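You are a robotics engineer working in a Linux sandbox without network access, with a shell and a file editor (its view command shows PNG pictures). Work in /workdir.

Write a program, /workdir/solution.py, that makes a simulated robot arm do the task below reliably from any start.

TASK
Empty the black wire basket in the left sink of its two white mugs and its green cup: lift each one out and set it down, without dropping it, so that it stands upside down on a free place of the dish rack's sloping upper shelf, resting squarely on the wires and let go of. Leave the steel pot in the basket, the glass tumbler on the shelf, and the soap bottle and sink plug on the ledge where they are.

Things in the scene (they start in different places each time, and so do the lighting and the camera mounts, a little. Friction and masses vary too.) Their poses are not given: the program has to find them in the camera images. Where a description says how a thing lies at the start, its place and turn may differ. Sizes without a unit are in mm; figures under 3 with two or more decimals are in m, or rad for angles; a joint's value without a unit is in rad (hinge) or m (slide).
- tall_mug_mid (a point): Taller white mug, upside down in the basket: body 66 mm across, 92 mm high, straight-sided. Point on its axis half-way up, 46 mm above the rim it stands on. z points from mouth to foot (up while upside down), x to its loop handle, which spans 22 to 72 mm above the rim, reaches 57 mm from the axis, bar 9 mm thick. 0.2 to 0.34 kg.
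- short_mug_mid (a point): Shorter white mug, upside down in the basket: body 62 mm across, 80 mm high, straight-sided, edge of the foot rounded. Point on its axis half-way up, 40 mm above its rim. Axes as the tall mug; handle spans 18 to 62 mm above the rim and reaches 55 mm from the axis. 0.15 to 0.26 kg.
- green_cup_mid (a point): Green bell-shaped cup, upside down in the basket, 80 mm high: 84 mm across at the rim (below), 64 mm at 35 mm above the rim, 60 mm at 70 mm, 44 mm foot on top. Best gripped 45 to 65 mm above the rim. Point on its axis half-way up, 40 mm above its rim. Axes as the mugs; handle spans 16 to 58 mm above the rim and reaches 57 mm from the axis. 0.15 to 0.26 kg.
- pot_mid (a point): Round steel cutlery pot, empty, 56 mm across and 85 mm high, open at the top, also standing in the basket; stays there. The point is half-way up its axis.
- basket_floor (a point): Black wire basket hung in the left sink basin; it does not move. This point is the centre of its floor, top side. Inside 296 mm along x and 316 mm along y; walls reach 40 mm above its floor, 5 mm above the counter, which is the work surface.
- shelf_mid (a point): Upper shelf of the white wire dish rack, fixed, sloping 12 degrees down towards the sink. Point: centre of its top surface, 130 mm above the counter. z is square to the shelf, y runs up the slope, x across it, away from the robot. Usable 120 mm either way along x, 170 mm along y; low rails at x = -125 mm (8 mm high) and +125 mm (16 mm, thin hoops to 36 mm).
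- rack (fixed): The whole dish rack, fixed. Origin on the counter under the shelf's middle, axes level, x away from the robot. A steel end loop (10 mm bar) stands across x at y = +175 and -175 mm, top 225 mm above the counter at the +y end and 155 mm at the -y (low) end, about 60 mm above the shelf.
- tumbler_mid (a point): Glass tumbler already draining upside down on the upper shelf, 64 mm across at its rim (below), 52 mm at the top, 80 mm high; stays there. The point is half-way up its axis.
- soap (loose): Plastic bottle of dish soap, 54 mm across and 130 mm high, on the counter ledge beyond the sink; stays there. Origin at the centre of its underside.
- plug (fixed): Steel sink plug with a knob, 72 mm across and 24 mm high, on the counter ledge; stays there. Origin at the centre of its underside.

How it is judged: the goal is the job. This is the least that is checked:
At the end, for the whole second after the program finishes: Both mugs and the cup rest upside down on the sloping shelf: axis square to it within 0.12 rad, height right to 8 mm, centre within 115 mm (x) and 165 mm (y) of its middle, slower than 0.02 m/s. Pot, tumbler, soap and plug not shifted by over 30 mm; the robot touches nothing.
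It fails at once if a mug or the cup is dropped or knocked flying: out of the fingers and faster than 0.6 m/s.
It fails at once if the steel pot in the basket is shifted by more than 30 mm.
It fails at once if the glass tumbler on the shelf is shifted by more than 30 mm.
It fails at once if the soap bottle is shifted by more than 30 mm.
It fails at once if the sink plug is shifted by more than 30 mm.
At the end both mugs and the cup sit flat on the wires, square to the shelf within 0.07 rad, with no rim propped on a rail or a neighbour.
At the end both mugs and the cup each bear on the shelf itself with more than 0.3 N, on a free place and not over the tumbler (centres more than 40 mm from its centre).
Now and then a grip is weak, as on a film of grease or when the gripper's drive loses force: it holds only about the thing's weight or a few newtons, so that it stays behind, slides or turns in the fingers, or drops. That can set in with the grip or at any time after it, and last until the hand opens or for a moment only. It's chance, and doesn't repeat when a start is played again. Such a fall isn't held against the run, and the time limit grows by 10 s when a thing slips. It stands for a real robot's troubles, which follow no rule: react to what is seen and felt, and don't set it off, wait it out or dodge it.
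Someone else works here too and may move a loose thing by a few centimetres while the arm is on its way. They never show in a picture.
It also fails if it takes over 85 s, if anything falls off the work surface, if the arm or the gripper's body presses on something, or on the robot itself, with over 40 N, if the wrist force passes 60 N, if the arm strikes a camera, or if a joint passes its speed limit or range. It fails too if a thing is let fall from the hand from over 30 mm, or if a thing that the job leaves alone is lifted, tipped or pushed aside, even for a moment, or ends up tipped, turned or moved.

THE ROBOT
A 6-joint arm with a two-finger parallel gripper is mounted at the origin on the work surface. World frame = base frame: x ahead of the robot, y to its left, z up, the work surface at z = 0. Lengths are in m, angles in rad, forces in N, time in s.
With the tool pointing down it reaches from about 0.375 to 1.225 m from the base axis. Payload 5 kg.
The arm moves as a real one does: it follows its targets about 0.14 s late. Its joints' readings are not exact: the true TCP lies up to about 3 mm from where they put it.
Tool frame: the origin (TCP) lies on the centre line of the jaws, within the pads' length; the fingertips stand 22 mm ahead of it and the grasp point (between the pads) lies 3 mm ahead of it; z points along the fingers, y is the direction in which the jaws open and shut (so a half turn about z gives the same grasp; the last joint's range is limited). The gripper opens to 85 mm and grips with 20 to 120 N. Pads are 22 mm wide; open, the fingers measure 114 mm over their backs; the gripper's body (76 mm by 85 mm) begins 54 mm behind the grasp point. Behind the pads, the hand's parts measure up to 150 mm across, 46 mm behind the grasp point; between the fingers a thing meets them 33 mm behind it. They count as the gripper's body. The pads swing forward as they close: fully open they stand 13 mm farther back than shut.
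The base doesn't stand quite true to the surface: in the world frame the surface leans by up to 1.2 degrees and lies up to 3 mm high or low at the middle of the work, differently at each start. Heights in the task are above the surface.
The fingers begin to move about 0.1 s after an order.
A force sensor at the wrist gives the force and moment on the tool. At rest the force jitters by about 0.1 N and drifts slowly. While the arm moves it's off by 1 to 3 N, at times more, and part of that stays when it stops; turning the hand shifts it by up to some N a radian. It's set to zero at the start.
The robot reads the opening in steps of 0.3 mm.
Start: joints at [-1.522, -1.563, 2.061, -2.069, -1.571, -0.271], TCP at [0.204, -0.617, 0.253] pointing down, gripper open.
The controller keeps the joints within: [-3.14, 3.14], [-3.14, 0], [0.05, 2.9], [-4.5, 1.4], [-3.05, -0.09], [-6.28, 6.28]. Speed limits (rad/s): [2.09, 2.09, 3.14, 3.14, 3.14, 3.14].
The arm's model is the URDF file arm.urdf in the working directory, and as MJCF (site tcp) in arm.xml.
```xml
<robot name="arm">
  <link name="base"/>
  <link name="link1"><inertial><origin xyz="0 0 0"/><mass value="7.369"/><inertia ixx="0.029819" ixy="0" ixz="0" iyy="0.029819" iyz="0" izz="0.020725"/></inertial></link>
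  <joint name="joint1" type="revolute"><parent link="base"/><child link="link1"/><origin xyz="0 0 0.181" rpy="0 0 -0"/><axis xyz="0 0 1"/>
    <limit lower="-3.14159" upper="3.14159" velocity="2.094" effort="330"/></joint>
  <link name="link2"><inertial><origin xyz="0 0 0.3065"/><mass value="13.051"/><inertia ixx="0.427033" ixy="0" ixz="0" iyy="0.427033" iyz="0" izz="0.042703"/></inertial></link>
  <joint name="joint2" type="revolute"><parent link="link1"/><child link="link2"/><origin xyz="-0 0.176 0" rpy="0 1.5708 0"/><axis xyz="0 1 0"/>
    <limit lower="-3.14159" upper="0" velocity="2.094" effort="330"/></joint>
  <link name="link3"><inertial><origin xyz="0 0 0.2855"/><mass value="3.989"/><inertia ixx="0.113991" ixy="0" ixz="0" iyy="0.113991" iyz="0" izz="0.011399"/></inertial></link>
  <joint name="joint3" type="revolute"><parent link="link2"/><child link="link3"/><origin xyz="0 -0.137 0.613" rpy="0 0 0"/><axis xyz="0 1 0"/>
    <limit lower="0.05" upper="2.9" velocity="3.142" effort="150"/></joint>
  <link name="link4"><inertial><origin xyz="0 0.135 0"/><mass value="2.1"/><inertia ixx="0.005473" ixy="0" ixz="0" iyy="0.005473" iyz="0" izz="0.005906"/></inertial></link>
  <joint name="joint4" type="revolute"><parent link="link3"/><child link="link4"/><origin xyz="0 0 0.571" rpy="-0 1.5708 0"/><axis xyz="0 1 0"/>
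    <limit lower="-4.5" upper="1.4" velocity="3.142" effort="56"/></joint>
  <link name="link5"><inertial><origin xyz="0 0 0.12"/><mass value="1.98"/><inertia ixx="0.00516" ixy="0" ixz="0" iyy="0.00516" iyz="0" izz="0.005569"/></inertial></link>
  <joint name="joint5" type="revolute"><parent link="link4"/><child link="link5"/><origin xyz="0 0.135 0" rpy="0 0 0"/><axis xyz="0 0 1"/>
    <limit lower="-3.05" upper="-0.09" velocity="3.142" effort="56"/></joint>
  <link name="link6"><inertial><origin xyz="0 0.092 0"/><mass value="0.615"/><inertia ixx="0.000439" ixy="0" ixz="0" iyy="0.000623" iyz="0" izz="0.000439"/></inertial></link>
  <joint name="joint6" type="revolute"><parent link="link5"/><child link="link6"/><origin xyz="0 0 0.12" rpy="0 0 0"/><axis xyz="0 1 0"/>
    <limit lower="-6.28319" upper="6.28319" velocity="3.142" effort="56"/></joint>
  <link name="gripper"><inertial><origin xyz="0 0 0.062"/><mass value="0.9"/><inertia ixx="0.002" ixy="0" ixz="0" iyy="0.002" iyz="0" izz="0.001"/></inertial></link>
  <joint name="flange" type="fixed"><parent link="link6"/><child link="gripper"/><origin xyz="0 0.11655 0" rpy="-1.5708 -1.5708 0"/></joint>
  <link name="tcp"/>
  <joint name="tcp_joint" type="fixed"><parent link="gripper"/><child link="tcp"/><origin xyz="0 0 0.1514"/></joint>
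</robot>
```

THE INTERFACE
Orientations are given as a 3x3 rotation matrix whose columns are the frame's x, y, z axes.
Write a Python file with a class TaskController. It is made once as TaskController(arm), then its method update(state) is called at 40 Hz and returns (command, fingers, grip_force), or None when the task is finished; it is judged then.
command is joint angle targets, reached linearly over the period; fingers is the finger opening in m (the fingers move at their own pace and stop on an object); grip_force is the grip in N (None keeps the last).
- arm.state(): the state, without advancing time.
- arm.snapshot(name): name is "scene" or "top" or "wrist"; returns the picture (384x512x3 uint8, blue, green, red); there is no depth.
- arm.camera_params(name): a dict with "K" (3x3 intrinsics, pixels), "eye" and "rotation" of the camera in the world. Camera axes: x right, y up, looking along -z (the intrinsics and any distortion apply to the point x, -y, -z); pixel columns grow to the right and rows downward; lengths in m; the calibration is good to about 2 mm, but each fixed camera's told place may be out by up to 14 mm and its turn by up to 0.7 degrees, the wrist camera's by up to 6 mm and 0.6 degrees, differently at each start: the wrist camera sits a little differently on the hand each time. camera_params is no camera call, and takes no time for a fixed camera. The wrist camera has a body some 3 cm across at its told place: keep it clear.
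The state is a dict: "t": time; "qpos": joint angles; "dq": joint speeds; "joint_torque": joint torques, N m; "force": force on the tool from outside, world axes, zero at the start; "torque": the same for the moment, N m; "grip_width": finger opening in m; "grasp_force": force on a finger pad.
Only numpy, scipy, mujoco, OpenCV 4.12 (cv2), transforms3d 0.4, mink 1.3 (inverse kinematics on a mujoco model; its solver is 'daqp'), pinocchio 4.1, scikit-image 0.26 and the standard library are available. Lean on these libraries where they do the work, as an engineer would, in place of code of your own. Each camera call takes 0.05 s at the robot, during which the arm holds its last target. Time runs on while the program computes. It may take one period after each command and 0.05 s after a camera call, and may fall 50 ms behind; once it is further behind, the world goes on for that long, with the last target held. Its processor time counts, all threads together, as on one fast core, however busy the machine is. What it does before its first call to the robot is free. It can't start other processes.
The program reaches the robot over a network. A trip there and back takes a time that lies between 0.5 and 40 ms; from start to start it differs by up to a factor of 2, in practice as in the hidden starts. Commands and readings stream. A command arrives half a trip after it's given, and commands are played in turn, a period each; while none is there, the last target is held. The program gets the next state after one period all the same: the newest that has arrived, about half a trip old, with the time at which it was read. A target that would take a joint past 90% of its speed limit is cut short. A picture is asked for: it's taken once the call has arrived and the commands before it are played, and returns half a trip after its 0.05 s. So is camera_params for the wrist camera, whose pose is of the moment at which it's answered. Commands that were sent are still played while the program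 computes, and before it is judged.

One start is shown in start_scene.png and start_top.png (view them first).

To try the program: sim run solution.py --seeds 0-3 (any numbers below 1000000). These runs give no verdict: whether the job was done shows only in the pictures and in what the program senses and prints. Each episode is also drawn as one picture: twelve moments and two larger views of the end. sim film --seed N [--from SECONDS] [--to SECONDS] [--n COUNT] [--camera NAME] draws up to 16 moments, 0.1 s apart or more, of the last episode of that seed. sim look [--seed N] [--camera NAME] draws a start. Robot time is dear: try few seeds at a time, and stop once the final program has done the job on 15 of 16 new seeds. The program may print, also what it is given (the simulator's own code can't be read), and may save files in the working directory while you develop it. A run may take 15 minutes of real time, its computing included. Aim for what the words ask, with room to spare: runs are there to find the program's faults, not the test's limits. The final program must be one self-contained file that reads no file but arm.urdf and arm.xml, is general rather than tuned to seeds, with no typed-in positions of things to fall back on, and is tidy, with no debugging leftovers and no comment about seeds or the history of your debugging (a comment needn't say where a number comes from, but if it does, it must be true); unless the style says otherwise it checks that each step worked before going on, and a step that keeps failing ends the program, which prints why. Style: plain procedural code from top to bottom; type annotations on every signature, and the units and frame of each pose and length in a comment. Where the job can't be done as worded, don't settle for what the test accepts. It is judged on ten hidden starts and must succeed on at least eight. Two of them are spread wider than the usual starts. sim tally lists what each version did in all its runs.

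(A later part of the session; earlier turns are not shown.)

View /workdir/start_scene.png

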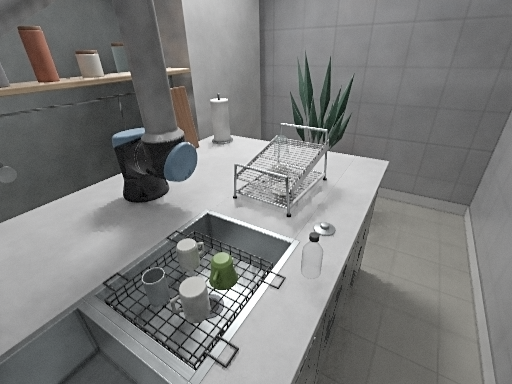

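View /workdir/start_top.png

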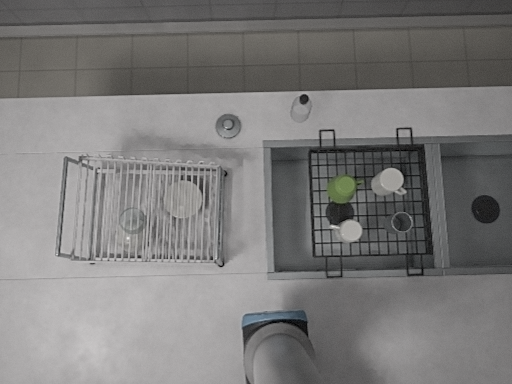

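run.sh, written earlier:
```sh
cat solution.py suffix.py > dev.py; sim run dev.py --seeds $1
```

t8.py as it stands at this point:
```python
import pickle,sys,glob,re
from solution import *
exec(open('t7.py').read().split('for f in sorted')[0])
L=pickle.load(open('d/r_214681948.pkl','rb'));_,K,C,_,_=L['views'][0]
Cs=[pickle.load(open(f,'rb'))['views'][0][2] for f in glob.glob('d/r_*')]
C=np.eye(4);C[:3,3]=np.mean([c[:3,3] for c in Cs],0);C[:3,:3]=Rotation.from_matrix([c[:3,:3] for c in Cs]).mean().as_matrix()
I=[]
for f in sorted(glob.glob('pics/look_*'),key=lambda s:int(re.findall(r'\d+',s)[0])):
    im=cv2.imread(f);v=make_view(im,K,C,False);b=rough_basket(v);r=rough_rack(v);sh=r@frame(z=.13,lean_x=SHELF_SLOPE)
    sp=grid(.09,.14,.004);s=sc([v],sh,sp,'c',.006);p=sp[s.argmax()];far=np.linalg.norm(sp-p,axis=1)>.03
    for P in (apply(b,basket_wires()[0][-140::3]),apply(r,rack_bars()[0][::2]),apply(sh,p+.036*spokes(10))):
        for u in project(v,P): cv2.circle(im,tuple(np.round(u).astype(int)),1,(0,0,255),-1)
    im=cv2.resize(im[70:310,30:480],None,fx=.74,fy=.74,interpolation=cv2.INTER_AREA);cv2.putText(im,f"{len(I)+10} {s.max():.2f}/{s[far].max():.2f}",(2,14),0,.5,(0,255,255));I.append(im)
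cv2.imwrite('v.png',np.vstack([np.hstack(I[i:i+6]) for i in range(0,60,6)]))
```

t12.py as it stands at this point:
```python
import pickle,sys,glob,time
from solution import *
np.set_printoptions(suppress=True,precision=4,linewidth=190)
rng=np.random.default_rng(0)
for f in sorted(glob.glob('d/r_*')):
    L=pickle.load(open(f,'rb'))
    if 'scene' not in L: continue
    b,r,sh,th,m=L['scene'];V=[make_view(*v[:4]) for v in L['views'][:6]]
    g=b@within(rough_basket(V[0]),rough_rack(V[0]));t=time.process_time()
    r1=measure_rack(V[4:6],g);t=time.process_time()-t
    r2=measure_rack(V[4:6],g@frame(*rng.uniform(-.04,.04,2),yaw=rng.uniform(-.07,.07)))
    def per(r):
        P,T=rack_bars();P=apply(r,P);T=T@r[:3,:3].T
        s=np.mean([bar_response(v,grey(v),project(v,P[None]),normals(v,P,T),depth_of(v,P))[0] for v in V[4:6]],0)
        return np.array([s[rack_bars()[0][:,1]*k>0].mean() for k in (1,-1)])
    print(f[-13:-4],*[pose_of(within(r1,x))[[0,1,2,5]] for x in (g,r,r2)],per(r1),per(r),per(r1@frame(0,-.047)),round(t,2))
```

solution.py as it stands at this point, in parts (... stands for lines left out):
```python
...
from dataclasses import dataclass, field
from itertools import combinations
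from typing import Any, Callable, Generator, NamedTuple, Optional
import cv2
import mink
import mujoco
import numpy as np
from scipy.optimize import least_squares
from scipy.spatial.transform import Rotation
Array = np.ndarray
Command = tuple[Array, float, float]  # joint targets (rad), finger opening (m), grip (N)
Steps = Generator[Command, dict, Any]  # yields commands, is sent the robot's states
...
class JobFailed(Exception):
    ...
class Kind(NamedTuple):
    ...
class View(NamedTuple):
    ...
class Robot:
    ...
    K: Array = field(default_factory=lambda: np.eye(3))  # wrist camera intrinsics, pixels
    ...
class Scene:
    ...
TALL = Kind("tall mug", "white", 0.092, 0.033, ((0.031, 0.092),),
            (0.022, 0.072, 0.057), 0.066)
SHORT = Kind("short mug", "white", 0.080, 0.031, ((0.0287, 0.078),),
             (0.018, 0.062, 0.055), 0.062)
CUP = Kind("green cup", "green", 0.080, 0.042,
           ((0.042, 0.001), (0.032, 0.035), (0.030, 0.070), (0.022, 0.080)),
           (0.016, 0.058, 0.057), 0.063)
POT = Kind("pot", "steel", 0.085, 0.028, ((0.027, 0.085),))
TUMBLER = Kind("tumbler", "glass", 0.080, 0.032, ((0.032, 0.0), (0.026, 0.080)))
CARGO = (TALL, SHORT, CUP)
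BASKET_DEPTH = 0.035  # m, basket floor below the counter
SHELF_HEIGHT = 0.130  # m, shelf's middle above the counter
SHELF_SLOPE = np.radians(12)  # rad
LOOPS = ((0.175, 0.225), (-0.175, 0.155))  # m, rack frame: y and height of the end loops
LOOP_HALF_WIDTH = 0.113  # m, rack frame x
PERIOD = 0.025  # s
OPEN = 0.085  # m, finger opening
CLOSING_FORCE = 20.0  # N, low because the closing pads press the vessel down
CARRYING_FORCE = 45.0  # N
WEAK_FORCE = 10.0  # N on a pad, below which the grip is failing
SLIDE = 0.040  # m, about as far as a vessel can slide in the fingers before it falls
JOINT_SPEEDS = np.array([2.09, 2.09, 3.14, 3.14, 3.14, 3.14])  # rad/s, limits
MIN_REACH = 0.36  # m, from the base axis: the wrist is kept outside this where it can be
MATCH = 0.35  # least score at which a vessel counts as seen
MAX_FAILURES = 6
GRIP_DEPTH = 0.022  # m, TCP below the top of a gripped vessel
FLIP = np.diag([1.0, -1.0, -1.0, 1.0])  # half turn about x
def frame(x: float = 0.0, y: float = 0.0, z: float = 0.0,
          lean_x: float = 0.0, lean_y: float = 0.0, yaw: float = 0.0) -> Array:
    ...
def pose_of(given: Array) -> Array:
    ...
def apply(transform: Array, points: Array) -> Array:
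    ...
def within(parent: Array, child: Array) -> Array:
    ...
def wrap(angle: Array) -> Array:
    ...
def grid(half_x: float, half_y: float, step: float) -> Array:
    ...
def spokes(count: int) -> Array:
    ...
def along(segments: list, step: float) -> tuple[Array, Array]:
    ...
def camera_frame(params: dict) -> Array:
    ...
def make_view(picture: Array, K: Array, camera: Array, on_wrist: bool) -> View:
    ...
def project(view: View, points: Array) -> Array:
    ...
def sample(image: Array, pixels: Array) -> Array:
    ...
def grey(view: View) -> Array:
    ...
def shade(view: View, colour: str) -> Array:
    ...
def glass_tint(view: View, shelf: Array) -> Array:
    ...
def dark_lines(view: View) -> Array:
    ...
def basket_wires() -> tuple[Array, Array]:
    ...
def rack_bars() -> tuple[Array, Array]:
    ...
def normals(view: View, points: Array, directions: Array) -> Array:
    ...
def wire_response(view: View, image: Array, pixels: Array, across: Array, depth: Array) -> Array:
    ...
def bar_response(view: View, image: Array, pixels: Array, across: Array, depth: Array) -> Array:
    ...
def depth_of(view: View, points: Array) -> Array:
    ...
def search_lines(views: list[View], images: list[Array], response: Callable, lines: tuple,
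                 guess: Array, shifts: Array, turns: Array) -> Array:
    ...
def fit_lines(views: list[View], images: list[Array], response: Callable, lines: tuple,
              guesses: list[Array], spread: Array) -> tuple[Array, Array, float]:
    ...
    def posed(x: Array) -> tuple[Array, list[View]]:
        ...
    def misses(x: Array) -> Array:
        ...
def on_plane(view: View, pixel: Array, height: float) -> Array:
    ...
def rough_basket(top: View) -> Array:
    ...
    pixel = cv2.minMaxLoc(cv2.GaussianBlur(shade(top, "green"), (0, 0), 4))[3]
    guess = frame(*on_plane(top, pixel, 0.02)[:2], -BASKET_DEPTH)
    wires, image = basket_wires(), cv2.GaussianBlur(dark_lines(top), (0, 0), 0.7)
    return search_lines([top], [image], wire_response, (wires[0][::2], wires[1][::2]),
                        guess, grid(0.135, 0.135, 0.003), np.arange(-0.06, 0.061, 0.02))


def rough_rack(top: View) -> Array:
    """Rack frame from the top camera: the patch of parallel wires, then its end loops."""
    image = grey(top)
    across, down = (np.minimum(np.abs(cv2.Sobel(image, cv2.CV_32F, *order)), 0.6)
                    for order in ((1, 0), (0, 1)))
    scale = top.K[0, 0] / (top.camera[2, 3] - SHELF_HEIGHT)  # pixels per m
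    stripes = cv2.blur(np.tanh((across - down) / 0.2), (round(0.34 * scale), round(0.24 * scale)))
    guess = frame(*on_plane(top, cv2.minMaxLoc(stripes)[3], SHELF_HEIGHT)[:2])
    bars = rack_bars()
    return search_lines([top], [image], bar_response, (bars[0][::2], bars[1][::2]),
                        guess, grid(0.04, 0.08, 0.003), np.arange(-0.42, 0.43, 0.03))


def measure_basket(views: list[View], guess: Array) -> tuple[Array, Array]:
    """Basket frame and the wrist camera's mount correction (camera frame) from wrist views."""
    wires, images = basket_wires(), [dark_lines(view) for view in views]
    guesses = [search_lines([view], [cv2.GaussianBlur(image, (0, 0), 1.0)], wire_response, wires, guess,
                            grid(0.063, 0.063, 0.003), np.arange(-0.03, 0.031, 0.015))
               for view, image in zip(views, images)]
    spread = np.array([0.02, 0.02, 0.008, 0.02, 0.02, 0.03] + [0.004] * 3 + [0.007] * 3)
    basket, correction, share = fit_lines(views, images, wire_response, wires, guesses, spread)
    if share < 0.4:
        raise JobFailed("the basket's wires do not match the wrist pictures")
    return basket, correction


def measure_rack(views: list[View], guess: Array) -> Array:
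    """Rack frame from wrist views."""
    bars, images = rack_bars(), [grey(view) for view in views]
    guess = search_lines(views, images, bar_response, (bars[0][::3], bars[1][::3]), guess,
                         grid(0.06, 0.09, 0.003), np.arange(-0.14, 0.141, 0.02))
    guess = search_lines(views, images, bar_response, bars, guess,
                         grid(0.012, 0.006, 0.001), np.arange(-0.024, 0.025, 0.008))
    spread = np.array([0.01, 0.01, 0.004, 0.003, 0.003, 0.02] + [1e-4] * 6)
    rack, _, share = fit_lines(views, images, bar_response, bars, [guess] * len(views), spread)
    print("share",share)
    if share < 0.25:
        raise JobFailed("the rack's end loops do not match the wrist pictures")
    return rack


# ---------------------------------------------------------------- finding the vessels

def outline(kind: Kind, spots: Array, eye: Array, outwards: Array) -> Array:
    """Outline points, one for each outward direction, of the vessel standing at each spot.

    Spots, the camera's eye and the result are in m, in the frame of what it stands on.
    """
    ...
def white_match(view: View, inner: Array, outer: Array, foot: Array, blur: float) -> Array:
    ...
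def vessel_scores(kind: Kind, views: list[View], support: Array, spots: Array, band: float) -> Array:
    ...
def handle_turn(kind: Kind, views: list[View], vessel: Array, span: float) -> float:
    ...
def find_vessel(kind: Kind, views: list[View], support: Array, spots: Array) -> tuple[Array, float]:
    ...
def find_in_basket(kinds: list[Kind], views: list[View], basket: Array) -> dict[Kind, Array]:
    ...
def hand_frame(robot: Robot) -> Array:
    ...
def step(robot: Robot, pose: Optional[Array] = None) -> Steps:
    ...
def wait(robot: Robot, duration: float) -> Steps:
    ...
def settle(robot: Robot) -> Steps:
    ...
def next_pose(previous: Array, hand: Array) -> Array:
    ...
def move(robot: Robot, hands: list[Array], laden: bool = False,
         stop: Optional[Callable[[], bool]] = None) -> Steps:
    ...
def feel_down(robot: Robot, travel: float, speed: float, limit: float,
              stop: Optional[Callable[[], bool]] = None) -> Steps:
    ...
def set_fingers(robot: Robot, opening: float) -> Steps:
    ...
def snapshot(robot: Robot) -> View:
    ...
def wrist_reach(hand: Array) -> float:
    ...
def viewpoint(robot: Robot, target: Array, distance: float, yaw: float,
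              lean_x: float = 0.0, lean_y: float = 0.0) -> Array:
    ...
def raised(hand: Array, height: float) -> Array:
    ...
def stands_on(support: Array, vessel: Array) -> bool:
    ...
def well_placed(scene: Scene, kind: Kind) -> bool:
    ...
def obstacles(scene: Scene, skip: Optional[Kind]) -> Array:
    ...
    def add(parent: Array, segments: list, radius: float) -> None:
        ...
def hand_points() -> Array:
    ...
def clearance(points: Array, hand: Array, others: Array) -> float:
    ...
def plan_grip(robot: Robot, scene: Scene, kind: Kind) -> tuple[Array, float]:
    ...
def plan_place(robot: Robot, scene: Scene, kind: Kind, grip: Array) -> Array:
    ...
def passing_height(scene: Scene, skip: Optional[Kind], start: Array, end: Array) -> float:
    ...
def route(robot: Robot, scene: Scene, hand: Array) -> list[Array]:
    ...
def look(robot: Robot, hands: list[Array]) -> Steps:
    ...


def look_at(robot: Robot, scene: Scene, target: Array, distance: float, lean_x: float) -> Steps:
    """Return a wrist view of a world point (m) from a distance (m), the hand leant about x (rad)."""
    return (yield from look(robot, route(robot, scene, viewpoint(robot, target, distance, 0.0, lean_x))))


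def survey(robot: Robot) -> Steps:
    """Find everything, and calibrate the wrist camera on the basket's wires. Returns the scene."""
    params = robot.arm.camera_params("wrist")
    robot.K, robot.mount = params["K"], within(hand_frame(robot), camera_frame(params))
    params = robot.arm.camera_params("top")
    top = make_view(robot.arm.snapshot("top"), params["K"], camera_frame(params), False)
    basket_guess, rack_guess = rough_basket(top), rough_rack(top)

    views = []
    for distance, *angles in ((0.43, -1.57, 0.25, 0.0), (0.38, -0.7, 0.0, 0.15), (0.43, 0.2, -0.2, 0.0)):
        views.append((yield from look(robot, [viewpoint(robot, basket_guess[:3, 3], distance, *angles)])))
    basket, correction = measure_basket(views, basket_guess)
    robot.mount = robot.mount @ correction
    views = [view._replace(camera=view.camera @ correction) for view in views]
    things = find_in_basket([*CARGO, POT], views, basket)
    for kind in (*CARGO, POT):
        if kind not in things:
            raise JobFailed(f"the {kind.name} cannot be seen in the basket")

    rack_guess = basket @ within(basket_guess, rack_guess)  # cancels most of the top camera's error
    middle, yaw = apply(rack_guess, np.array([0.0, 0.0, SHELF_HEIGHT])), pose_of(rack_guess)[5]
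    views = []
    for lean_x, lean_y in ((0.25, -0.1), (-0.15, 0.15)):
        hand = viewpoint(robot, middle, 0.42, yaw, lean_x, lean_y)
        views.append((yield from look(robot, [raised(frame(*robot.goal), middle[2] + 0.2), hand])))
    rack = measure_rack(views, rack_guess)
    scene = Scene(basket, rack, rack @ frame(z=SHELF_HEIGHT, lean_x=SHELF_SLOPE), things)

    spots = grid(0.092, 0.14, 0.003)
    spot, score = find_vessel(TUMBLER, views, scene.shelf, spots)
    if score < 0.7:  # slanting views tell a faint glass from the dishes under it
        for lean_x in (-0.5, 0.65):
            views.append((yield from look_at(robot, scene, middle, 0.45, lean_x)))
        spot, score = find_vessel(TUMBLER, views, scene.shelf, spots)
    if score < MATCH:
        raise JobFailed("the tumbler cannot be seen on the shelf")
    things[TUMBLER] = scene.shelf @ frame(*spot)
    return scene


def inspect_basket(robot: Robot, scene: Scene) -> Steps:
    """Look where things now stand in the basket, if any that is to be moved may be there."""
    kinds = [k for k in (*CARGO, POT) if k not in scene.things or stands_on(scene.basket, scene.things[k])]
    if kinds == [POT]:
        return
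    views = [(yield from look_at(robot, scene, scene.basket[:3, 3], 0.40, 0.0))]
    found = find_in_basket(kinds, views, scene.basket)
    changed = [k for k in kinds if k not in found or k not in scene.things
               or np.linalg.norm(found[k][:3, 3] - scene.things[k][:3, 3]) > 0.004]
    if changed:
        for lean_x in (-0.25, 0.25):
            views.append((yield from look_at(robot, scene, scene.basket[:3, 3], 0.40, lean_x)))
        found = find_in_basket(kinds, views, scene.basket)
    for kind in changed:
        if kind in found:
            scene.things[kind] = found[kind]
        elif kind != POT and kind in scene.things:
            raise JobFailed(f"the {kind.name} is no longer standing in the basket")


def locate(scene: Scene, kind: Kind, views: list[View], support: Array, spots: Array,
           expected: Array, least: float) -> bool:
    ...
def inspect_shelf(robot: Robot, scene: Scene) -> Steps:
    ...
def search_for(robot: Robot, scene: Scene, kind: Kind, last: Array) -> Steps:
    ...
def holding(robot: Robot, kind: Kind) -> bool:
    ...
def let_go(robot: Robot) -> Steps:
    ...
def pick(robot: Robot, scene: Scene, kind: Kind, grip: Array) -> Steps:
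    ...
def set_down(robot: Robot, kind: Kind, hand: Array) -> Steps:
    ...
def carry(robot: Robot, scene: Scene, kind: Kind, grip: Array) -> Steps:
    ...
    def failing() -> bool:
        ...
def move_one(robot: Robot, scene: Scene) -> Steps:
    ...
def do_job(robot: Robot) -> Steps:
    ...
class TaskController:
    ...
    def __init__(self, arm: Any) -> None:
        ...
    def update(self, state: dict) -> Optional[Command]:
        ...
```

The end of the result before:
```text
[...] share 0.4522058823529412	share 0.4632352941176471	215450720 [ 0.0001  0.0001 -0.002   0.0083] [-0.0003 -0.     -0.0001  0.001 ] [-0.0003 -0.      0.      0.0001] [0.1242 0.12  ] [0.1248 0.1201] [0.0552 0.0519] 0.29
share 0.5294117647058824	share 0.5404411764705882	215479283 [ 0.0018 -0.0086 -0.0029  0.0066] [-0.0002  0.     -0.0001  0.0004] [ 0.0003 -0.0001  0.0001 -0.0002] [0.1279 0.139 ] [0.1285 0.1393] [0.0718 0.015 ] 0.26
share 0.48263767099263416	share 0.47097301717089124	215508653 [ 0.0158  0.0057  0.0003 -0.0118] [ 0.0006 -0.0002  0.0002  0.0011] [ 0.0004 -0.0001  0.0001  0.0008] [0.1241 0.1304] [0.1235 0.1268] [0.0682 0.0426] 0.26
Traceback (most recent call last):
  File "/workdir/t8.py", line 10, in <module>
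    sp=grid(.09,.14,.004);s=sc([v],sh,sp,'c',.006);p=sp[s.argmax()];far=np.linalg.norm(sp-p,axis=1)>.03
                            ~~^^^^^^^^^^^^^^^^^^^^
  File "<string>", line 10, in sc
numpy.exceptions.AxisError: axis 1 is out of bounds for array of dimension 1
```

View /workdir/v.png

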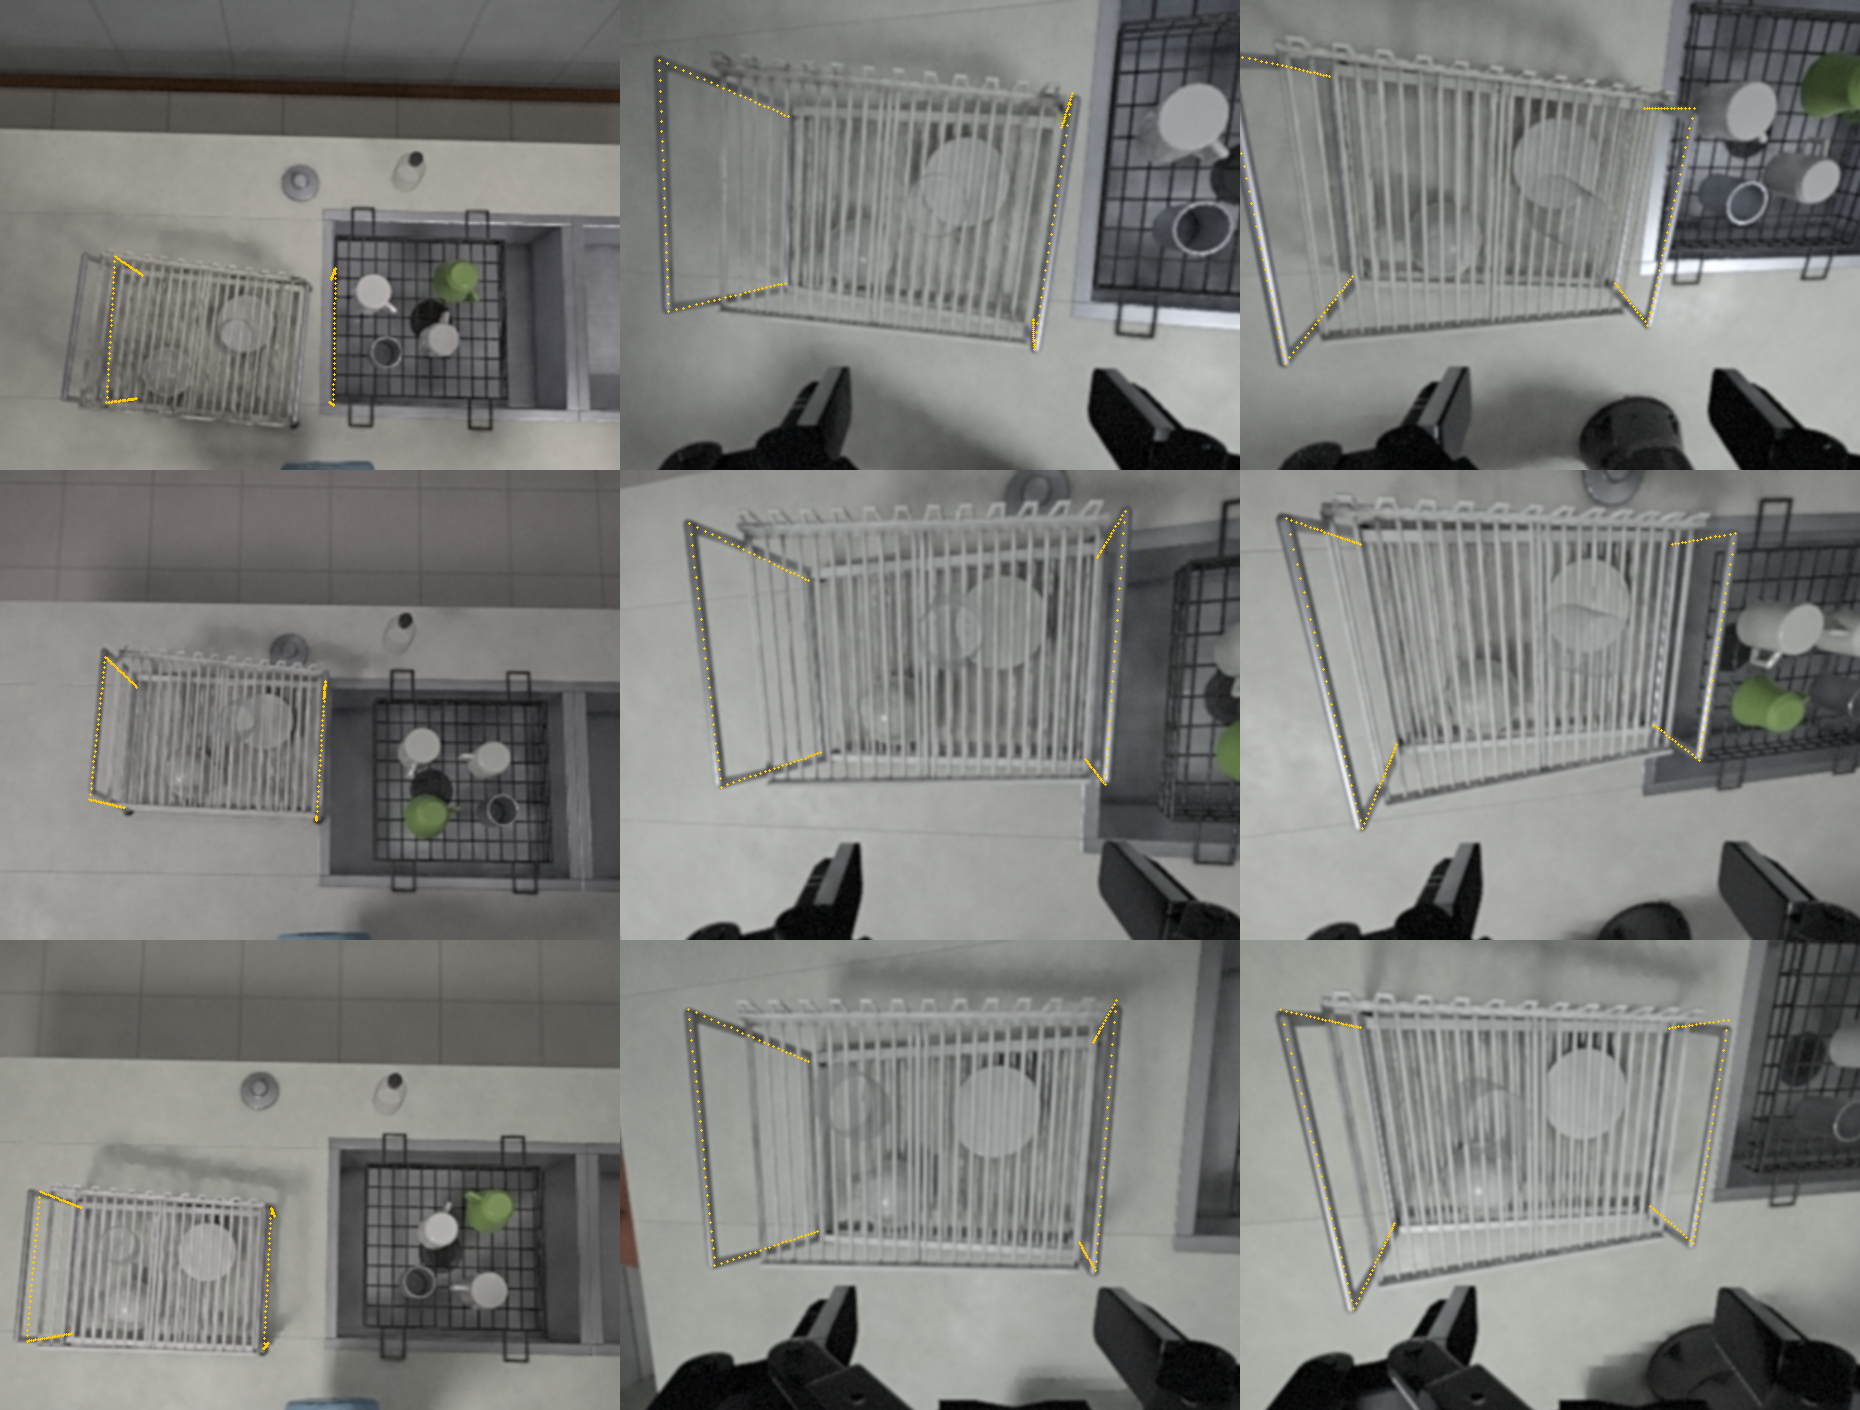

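```bash
cd /workdir; python - <<'E'
s=open('solution.py').read()
def rep(a,b):
    global s
    assert s.count(a)==1,a
    s=s.replace(a,b)
def between(a,b,new):
    global s
    i=s.index(a);j=s.index(b,i) if b else len(s)
    s=s[:i]+new+s[j:]
between('def rough_rack','def measure_basket','''def rough_rack(top: View) -> Array:
    """Rack frame from the top camera: the patch of parallel wires, their direction, then the loops."""
    image = grey(top)
    across, down = (cv2.Sobel(image, cv2.CV_32F, *order) for order in ((1, 0), (0, 1)))
    scale = top.K[0, 0] / (top.camera[2, 3] - SHELF_HEIGHT)  # pixels per m
    stripes = cv2.blur(np.tanh((np.abs(across) - np.abs(down)) / 0.2), (round(0.34 * scale), round(0.24 * scale)))
    pixel = cv2.minMaxLoc(stripes)[3]
    slope = sum(unit * cv2.getRectSubPix(part, (round(0.2 * scale), round(0.15 * scale)), pixel)
                for unit, part in ((1, across), (1j, down)))
    angle = np.angle(np.sum(slope ** 2)) / 2
    middle = on_plane(top, pixel, SHELF_HEIGHT)
    wire = on_plane(top, pixel + np.array([np.sin(angle), -np.cos(angle)]), SHELF_HEIGHT) - middle
    guess = frame(*middle[:2], yaw=np.arctan(wire[1] / wire[0]))
    return search_lines([top], [image], bar_response, rack_bars(), guess,
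                        grid(0.04, 0.07, 0.003), np.arange(-0.06, 0.061, 0.02))


''')
rep('''def measure_rack(views: list[View], guess: Array) -> Array:
    """Rack frame from wrist views."""''','''def measure_rack(views: list[View], guess: Array) -> tuple[Array, float]:
    """Rack frame from wrist views, and how well the worse of its two loops matches, up to 0.2."""''')
between('    rack, _, share = fit_lines','# ---------------------------------------------------------------- finding the vessels','''    rack = fit_lines(views, images, bar_response, bars, [guess] * len(views), spread)[0]
    points, directions = apply(rack, bars[0]), bars[1] @ rack[:3, :3].T
    match = np.mean([bar_response(view, image, project(view, points[None]), normals(view, points, directions),
                                  depth_of(view, points))[0] for view, image in zip(views, images)], axis=0)
    return rack, min(match[bars[0][:, 1] > 0].mean(), match[bars[0][:, 1] < 0].mean())


''')
between('def survey','def inspect_basket','''def survey_basket(robot: Robot, guess: Array) -> Steps:
    """Calibrate the wrist camera on the basket near the guessed frame. Returns its frame and contents."""
    views = []
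    for distance, *angles in ((0.43, -1.57, 0.25, 0.0), (0.38, -0.7, 0.0, 0.15), (0.43, 0.2, -0.2, 0.0)):
        views.append((yield from look(robot, [viewpoint(robot, guess[:3, 3], distance, *angles)])))
    basket, correction = measure_basket(views, guess)
    robot.mount = robot.mount @ correction
    views = [view._replace(camera=view.camera @ correction) for view in views]
    things = find_in_basket([*CARGO, POT], views, basket)
    for kind in (*CARGO, POT):
        if kind not in things:
            raise JobFailed(f"the {kind.name} cannot be seen in the basket")
    return basket, things


def survey_rack(robot: Robot, rack: Array) -> Steps:
    """Measure the rack near the guessed frame. Returns its frame and the views of it."""
    for least in (0.095, 0.08):
        middle, views = apply(rack, np.array([0.0, 0.0, SHELF_HEIGHT])), []
        for lean_x, lean_y in ((0.25, -0.1), (-0.15, 0.15)):
            hand = viewpoint(robot, middle, 0.42, pose_of(rack)[5], lean_x, lean_y)
            views.append((yield from look(robot, [raised(frame(*robot.goal), middle[2] + 0.2), hand])))
        rack, match = measure_rack(views, rack)
        if match > least:
            return rack, views
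    raise JobFailed("the rack's end loops do not match the wrist pictures")


def survey(robot: Robot) -> Steps:
    """Find everything, roughly with the top camera and then with the wrist camera. Returns the scene."""
    params = robot.arm.camera_params("wrist")
    robot.K, robot.mount = params["K"], within(hand_frame(robot), camera_frame(params))
    params = robot.arm.camera_params("top")
    top = make_view(robot.arm.snapshot("top"), params["K"], camera_frame(params), False)
    basket_guess = rough_basket(top)
    basket, things = yield from survey_basket(robot, basket_guess)
    # Taking the rack relative to the basket cancels most of the top camera's error.
    rack, views = yield from survey_rack(robot, basket @ within(basket_guess, rough_rack(top)))
    scene = Scene(basket, rack, rack @ frame(z=SHELF_HEIGHT, lean_x=SHELF_SLOPE), things)

    spots = grid(0.092, 0.14, 0.003)
    spot, score = find_vessel(TUMBLER, views, scene.shelf, spots)
    if score < 0.7:  # slanting views tell a faint glass from the dishes under it
        for lean_x in (-0.5, 0.65):
            views.append((yield from look_at(robot, scene, scene.shelf[:3, 3], 0.45, lean_x)))
        spot, score = find_vessel(TUMBLER, views, scene.shelf, spots)
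    if score < MATCH:
        raise JobFailed("the tumbler cannot be seen on the shelf")
    things[TUMBLER] = scene.shelf @ frame(*spot)
    return scene


''')
open('solution.py','w').write(s)
t=open('t8.py').read().replace("s=sc([v],sh,sp,'c',.006)","s=vessel_scores(TUMBLER,[v],sh,sp,.005)");open('t8.py','w').write(t)
t=open('t12.py').read().replace("r1=measure_rack(V[4:6],g)","r1=measure_rack(V[4:6],g)[0]").replace("yaw=rng.uniform(-.07,.07)))","yaw=rng.uniform(-.07,.07)))[0]");open('t12.py','w').write(t)
E
OMP_NUM_THREADS=1 python t12.py | cut -c1-50; python t8.py
```

View /workdir/v.png

```text
214681948 [ 0.0095 -0.0022  0.0008 -0.0221] [-0.00
214689018 [ 0.0071 -0.0052 -0.0009 -0.0141] [ 0.00
214898173 [ 0.0052 -0.0048 -0.0009 -0.0067] [ 0.00
214901443 [ 0.0015  0.0032  0.0034 -0.0145] [-0.00
214905903 [ 0.0107 -0.0118 -0.0019  0.0041] [-0.00
214971595 [0.0039 0.002  0.0001 0.0059] [-0.0001  
214992361 [-0.0054 -0.0039 -0.0022  0.0123] [0.000
215148199 [ 0.0372 -0.051  -0.0018  0.0712] [ 0.03
215153286 [ 0.0095 -0.0027  0.0002 -0.023 ] [ 0.00
215158326 [ 0.0068 -0.0018 -0.0009 -0.0021] [-0.00
215159677 [ 0.0012 -0.0014 -0.0014 -0.0102] [ 0.00
215450639 [-0.007   0.0073 -0.0026 -0.0139] [ 0.00
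215450720 [-0.0004 -0.     -0.002   0.0084] [-0.00
215479283 [ 0.0023 -0.0083 -0.0029  0.0079] [-0.00
215508653 [ 0.0162  0.006  -0.     -0.0198] [ 0.00
```

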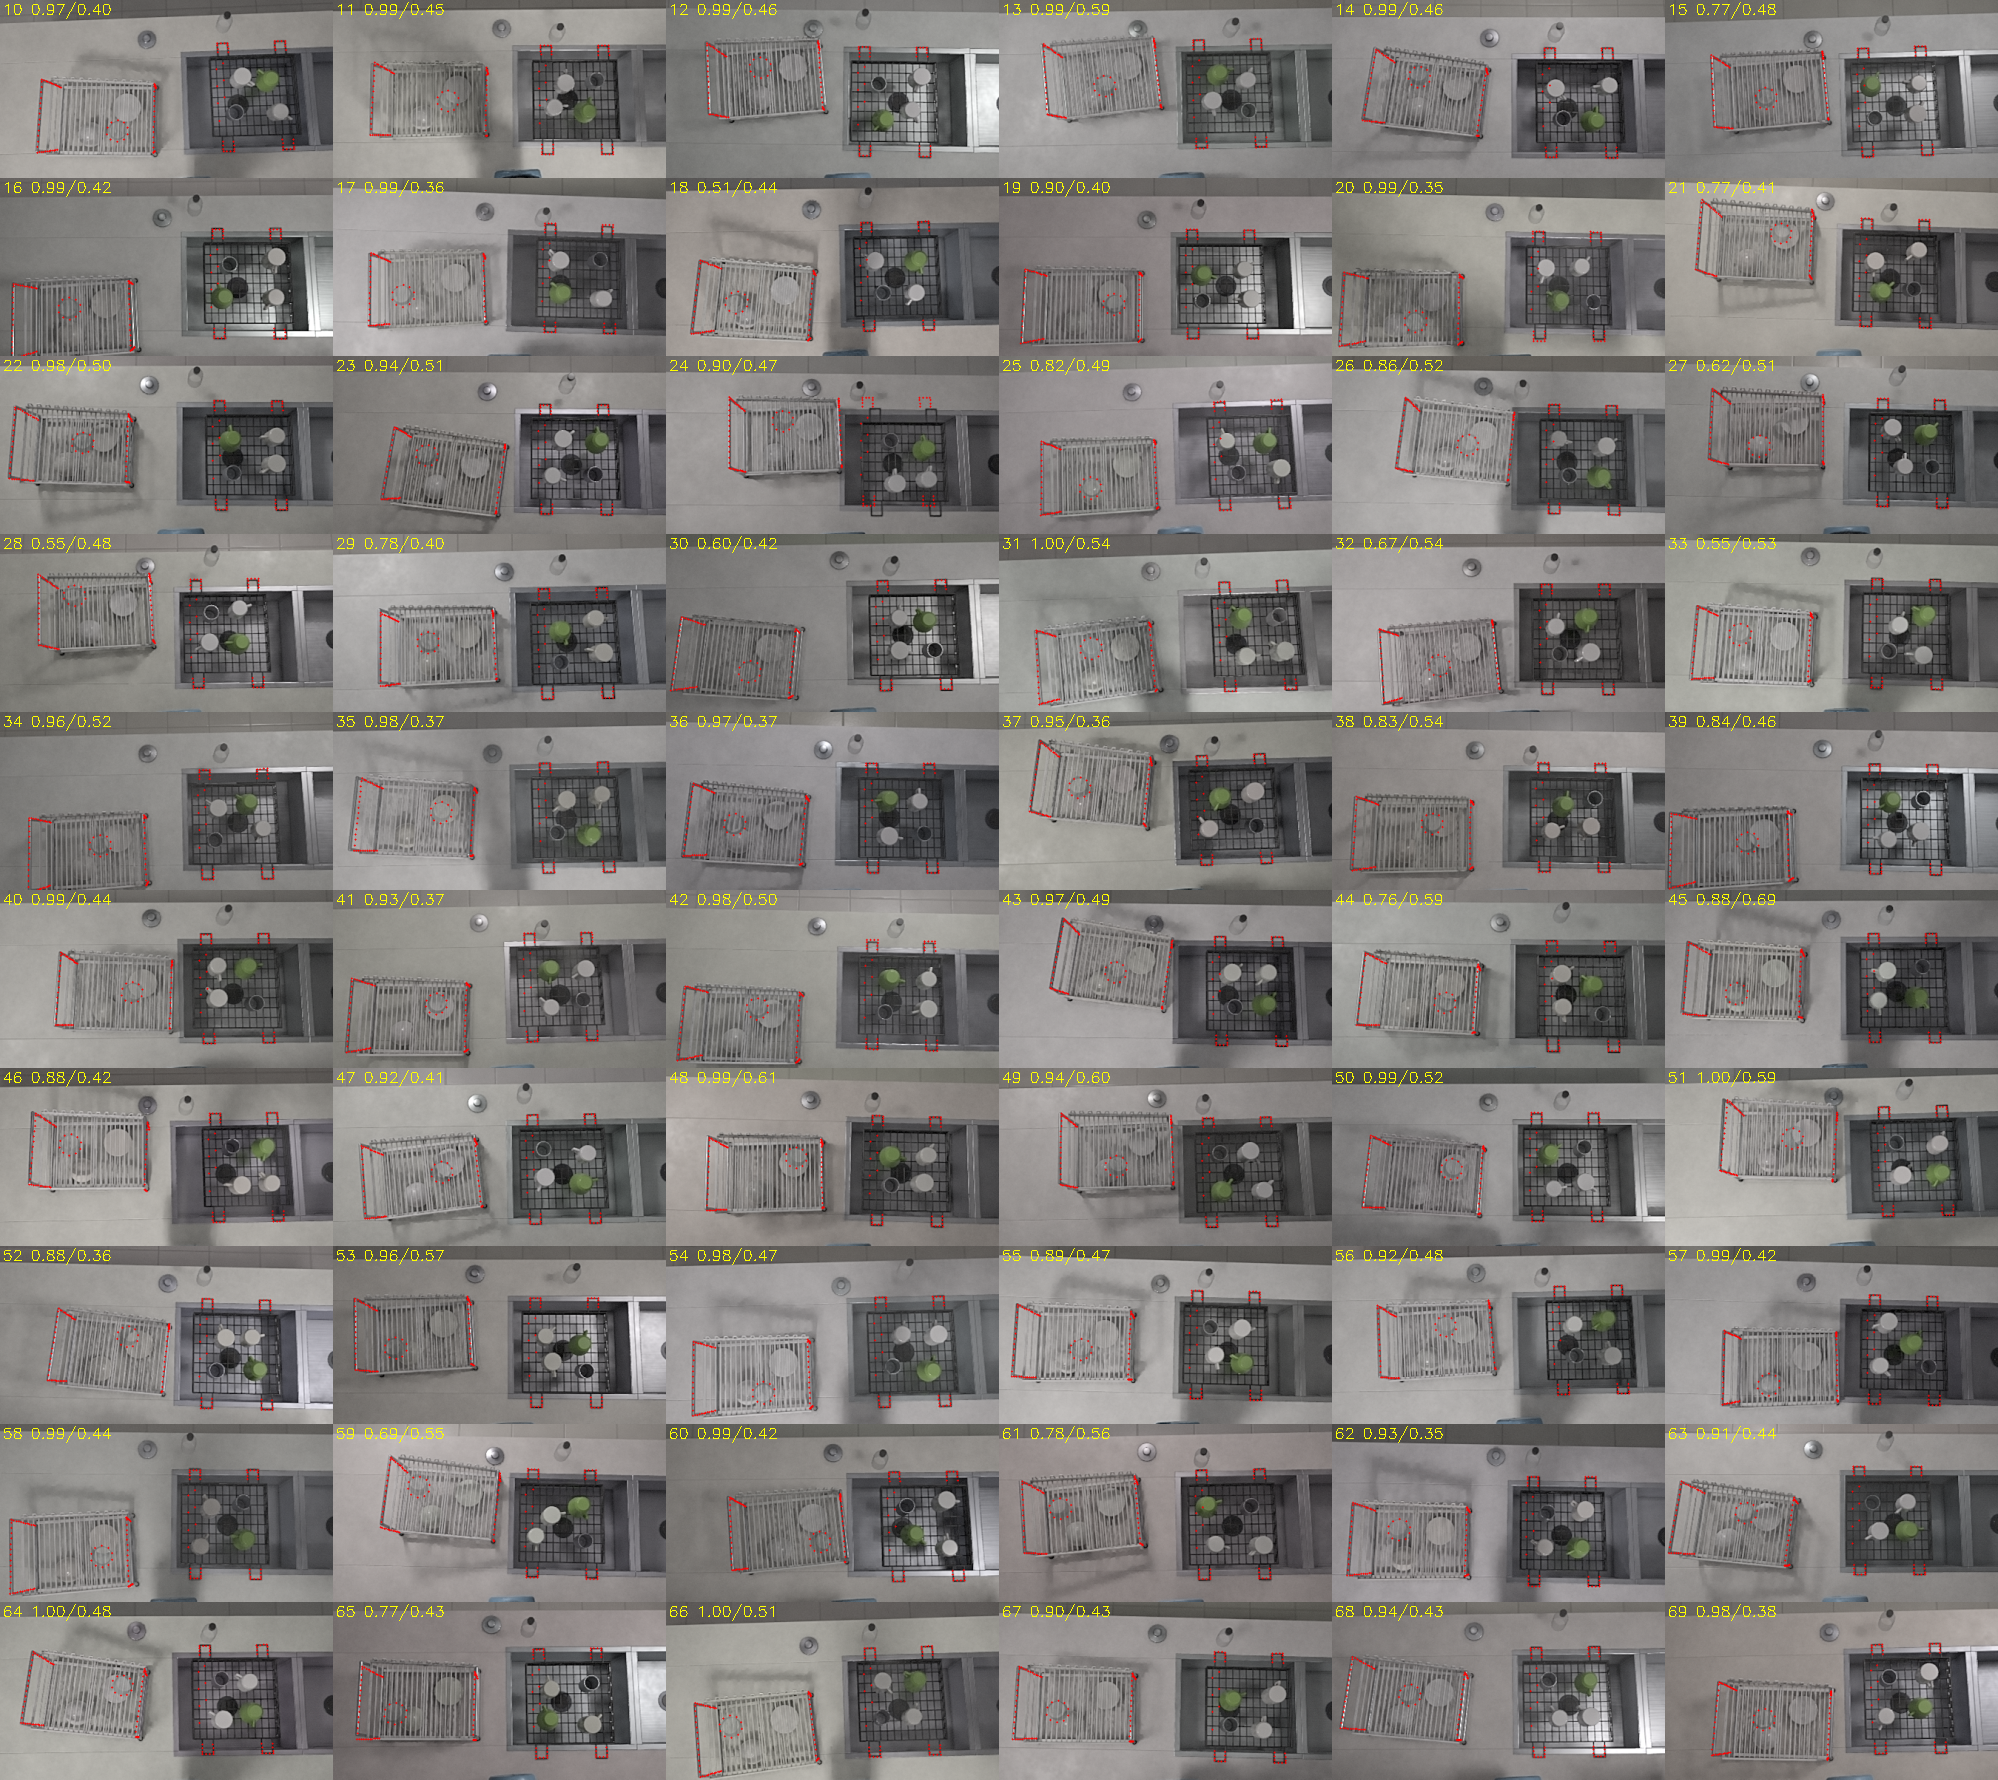

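```bash
cd /workdir; cat >> suffix.py <<'E'
_loc=locate
def locate(scene,kind,views,support,spots,expected,least):
    r=_loc(scene,kind,views,support,spots,expected,least)
    d=pose_of(within(expected,scene.things[kind])) if r else None
    if (not r and kind!=TUMBLER) or (r and np.linalg.norm(d[:2])>.003): print(' .locate',kind.name,r,None if d is None else d[[0,1,5]].round(4))
    return r
_sd=set_down
def set_down(robot,kind,hand):
    r=yield from _sd(robot,kind,hand)
    print(' .down',kind.name,r,f"z={within(hand,hand_frame(robot))[2,3]*1000:.1f}mm t={robot.state['t']:.1f}")
    return r
_pp=plan_place
def plan_place(robot,scene,kind,grip):
    v=_pp(robot,scene,kind,grip)
    print(' .place',within(scene.shelf,v)[:2,3].round(3),'handgap %.3f gripgap %.3f'%(clearance(hand_points(),v@grip,obstacles(scene,kind)),clearance(hand_points(),scene.things[kind]@grip,obstacles(scene,kind))))
    return v
_ib=inspect_basket
def inspect_basket(robot,scene):
    b=dict(scene.things)
    yield from _ib(robot,scene)
    for k in b:
        if b[k] is not scene.things[k]: print(' .moved',k.name,pose_of(within(b[k],scene.things[k]))[[0,1,5]].round(3),robot.state['t'])
_mr=measure_rack
def measure_rack(v,g):
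    r=_mr(v,g);print(' .rack',pose_of(r[0])[[0,1,5]].round(3),round(r[1],3));return r
E
sh run.sh 8,24,33,39
```

```text
seed 8: ran (53.89 s, 1.93 s of it while the program computed)
  peaks (forces smoothed over 0.04 s; joint_speed as a share of its limit): {'wrist_N': 30.34, 'joint_speed': 0.75}
  printed:
     .rack [ 0.449  0.236 -0.082] 0.113
     .place [-0.06   0.115] handgap 0.022 gripgap 0.026
     .down green cup True z=-1.1mm t=20.4
     .place [0.06  0.073] handgap 0.025 gripgap 0.024
     .down short mug True z=-0.9mm t=34.8
     .place [-0.06  0.01] handgap 0.020 gripgap 0.023
     .down tall mug True z=-1.1mm t=49.4
    both mugs and the cup stand on the shelf
    /workdir/d/r_216135388.pkl
seed 24: ran (6.74 s, 1.31 s of it while the program computed)
  peaks (forces smoothed over 0.04 s; joint_speed as a share of its limit): {'wrist_N': 2.21, 'joint_speed': 0.61}
  printed:
    giving up: the tall mug cannot be seen in the basket
    /workdir/d/r_216029511.pkl
seed 33: stopped at 49.63 s: the force at the wrist passed 60 N (49.63 s, 2.08 s of it while the program computed)
  peaks (forces smoothed over 0.04 s; joint_speed as a share of its limit): {'wrist_N': 60.27, 'joint_speed': 0.75}
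  printed:
     .rack [ 0.447  0.307 -0.036] 0.125
     .place [-0.06   0.115] handgap 0.018 gripgap 0.025
     .down short mug True z=-3.4mm t=24.4
     .place [-0.06  -0.053] handgap 0.033 gripgap 0.028
     .down green cup True z=-2.5mm t=39.0
     .place [ 0.06  -0.095] handgap 0.018 gripgap 0.016
    the grip on the tall mug is weak: putting it back
seed 39: ran (56.2 s, 1.97 s of it while the program computed)
  peaks (forces smoothed over 0.04 s; joint_speed as a share of its limit): {'wrist_N': 41.19, 'joint_speed': 0.76}
  printed:
     .rack [0.4   0.365 0.072] 0.121
     .place [-0.06   0.115] handgap 0.027 gripgap 0.028
     .down tall mug True z=-1.0mm t=22.1
     .place [0.06  0.094] handgap 0.022 gripgap 0.028
     .down green cup True z=-0.9mm t=37.6
     .place [-0.06  -0.095] handgap 0.016 gripgap 0.017
     .down short mug True z=-0.4mm t=52.0
    both mugs and the cup stand on the shelf
    /workdir/d/r_216137230.pkl
seed 8 drawn, picture: /workdir/pics/film_25_8.png
seed 24 drawn, picture: /workdir/pics/film_25_24.png
seed 33 drawn, picture: /workdir/pics/film_25_33.png
seed 39 drawn, picture: /workdir/pics/film_25_39.png
4 run
```

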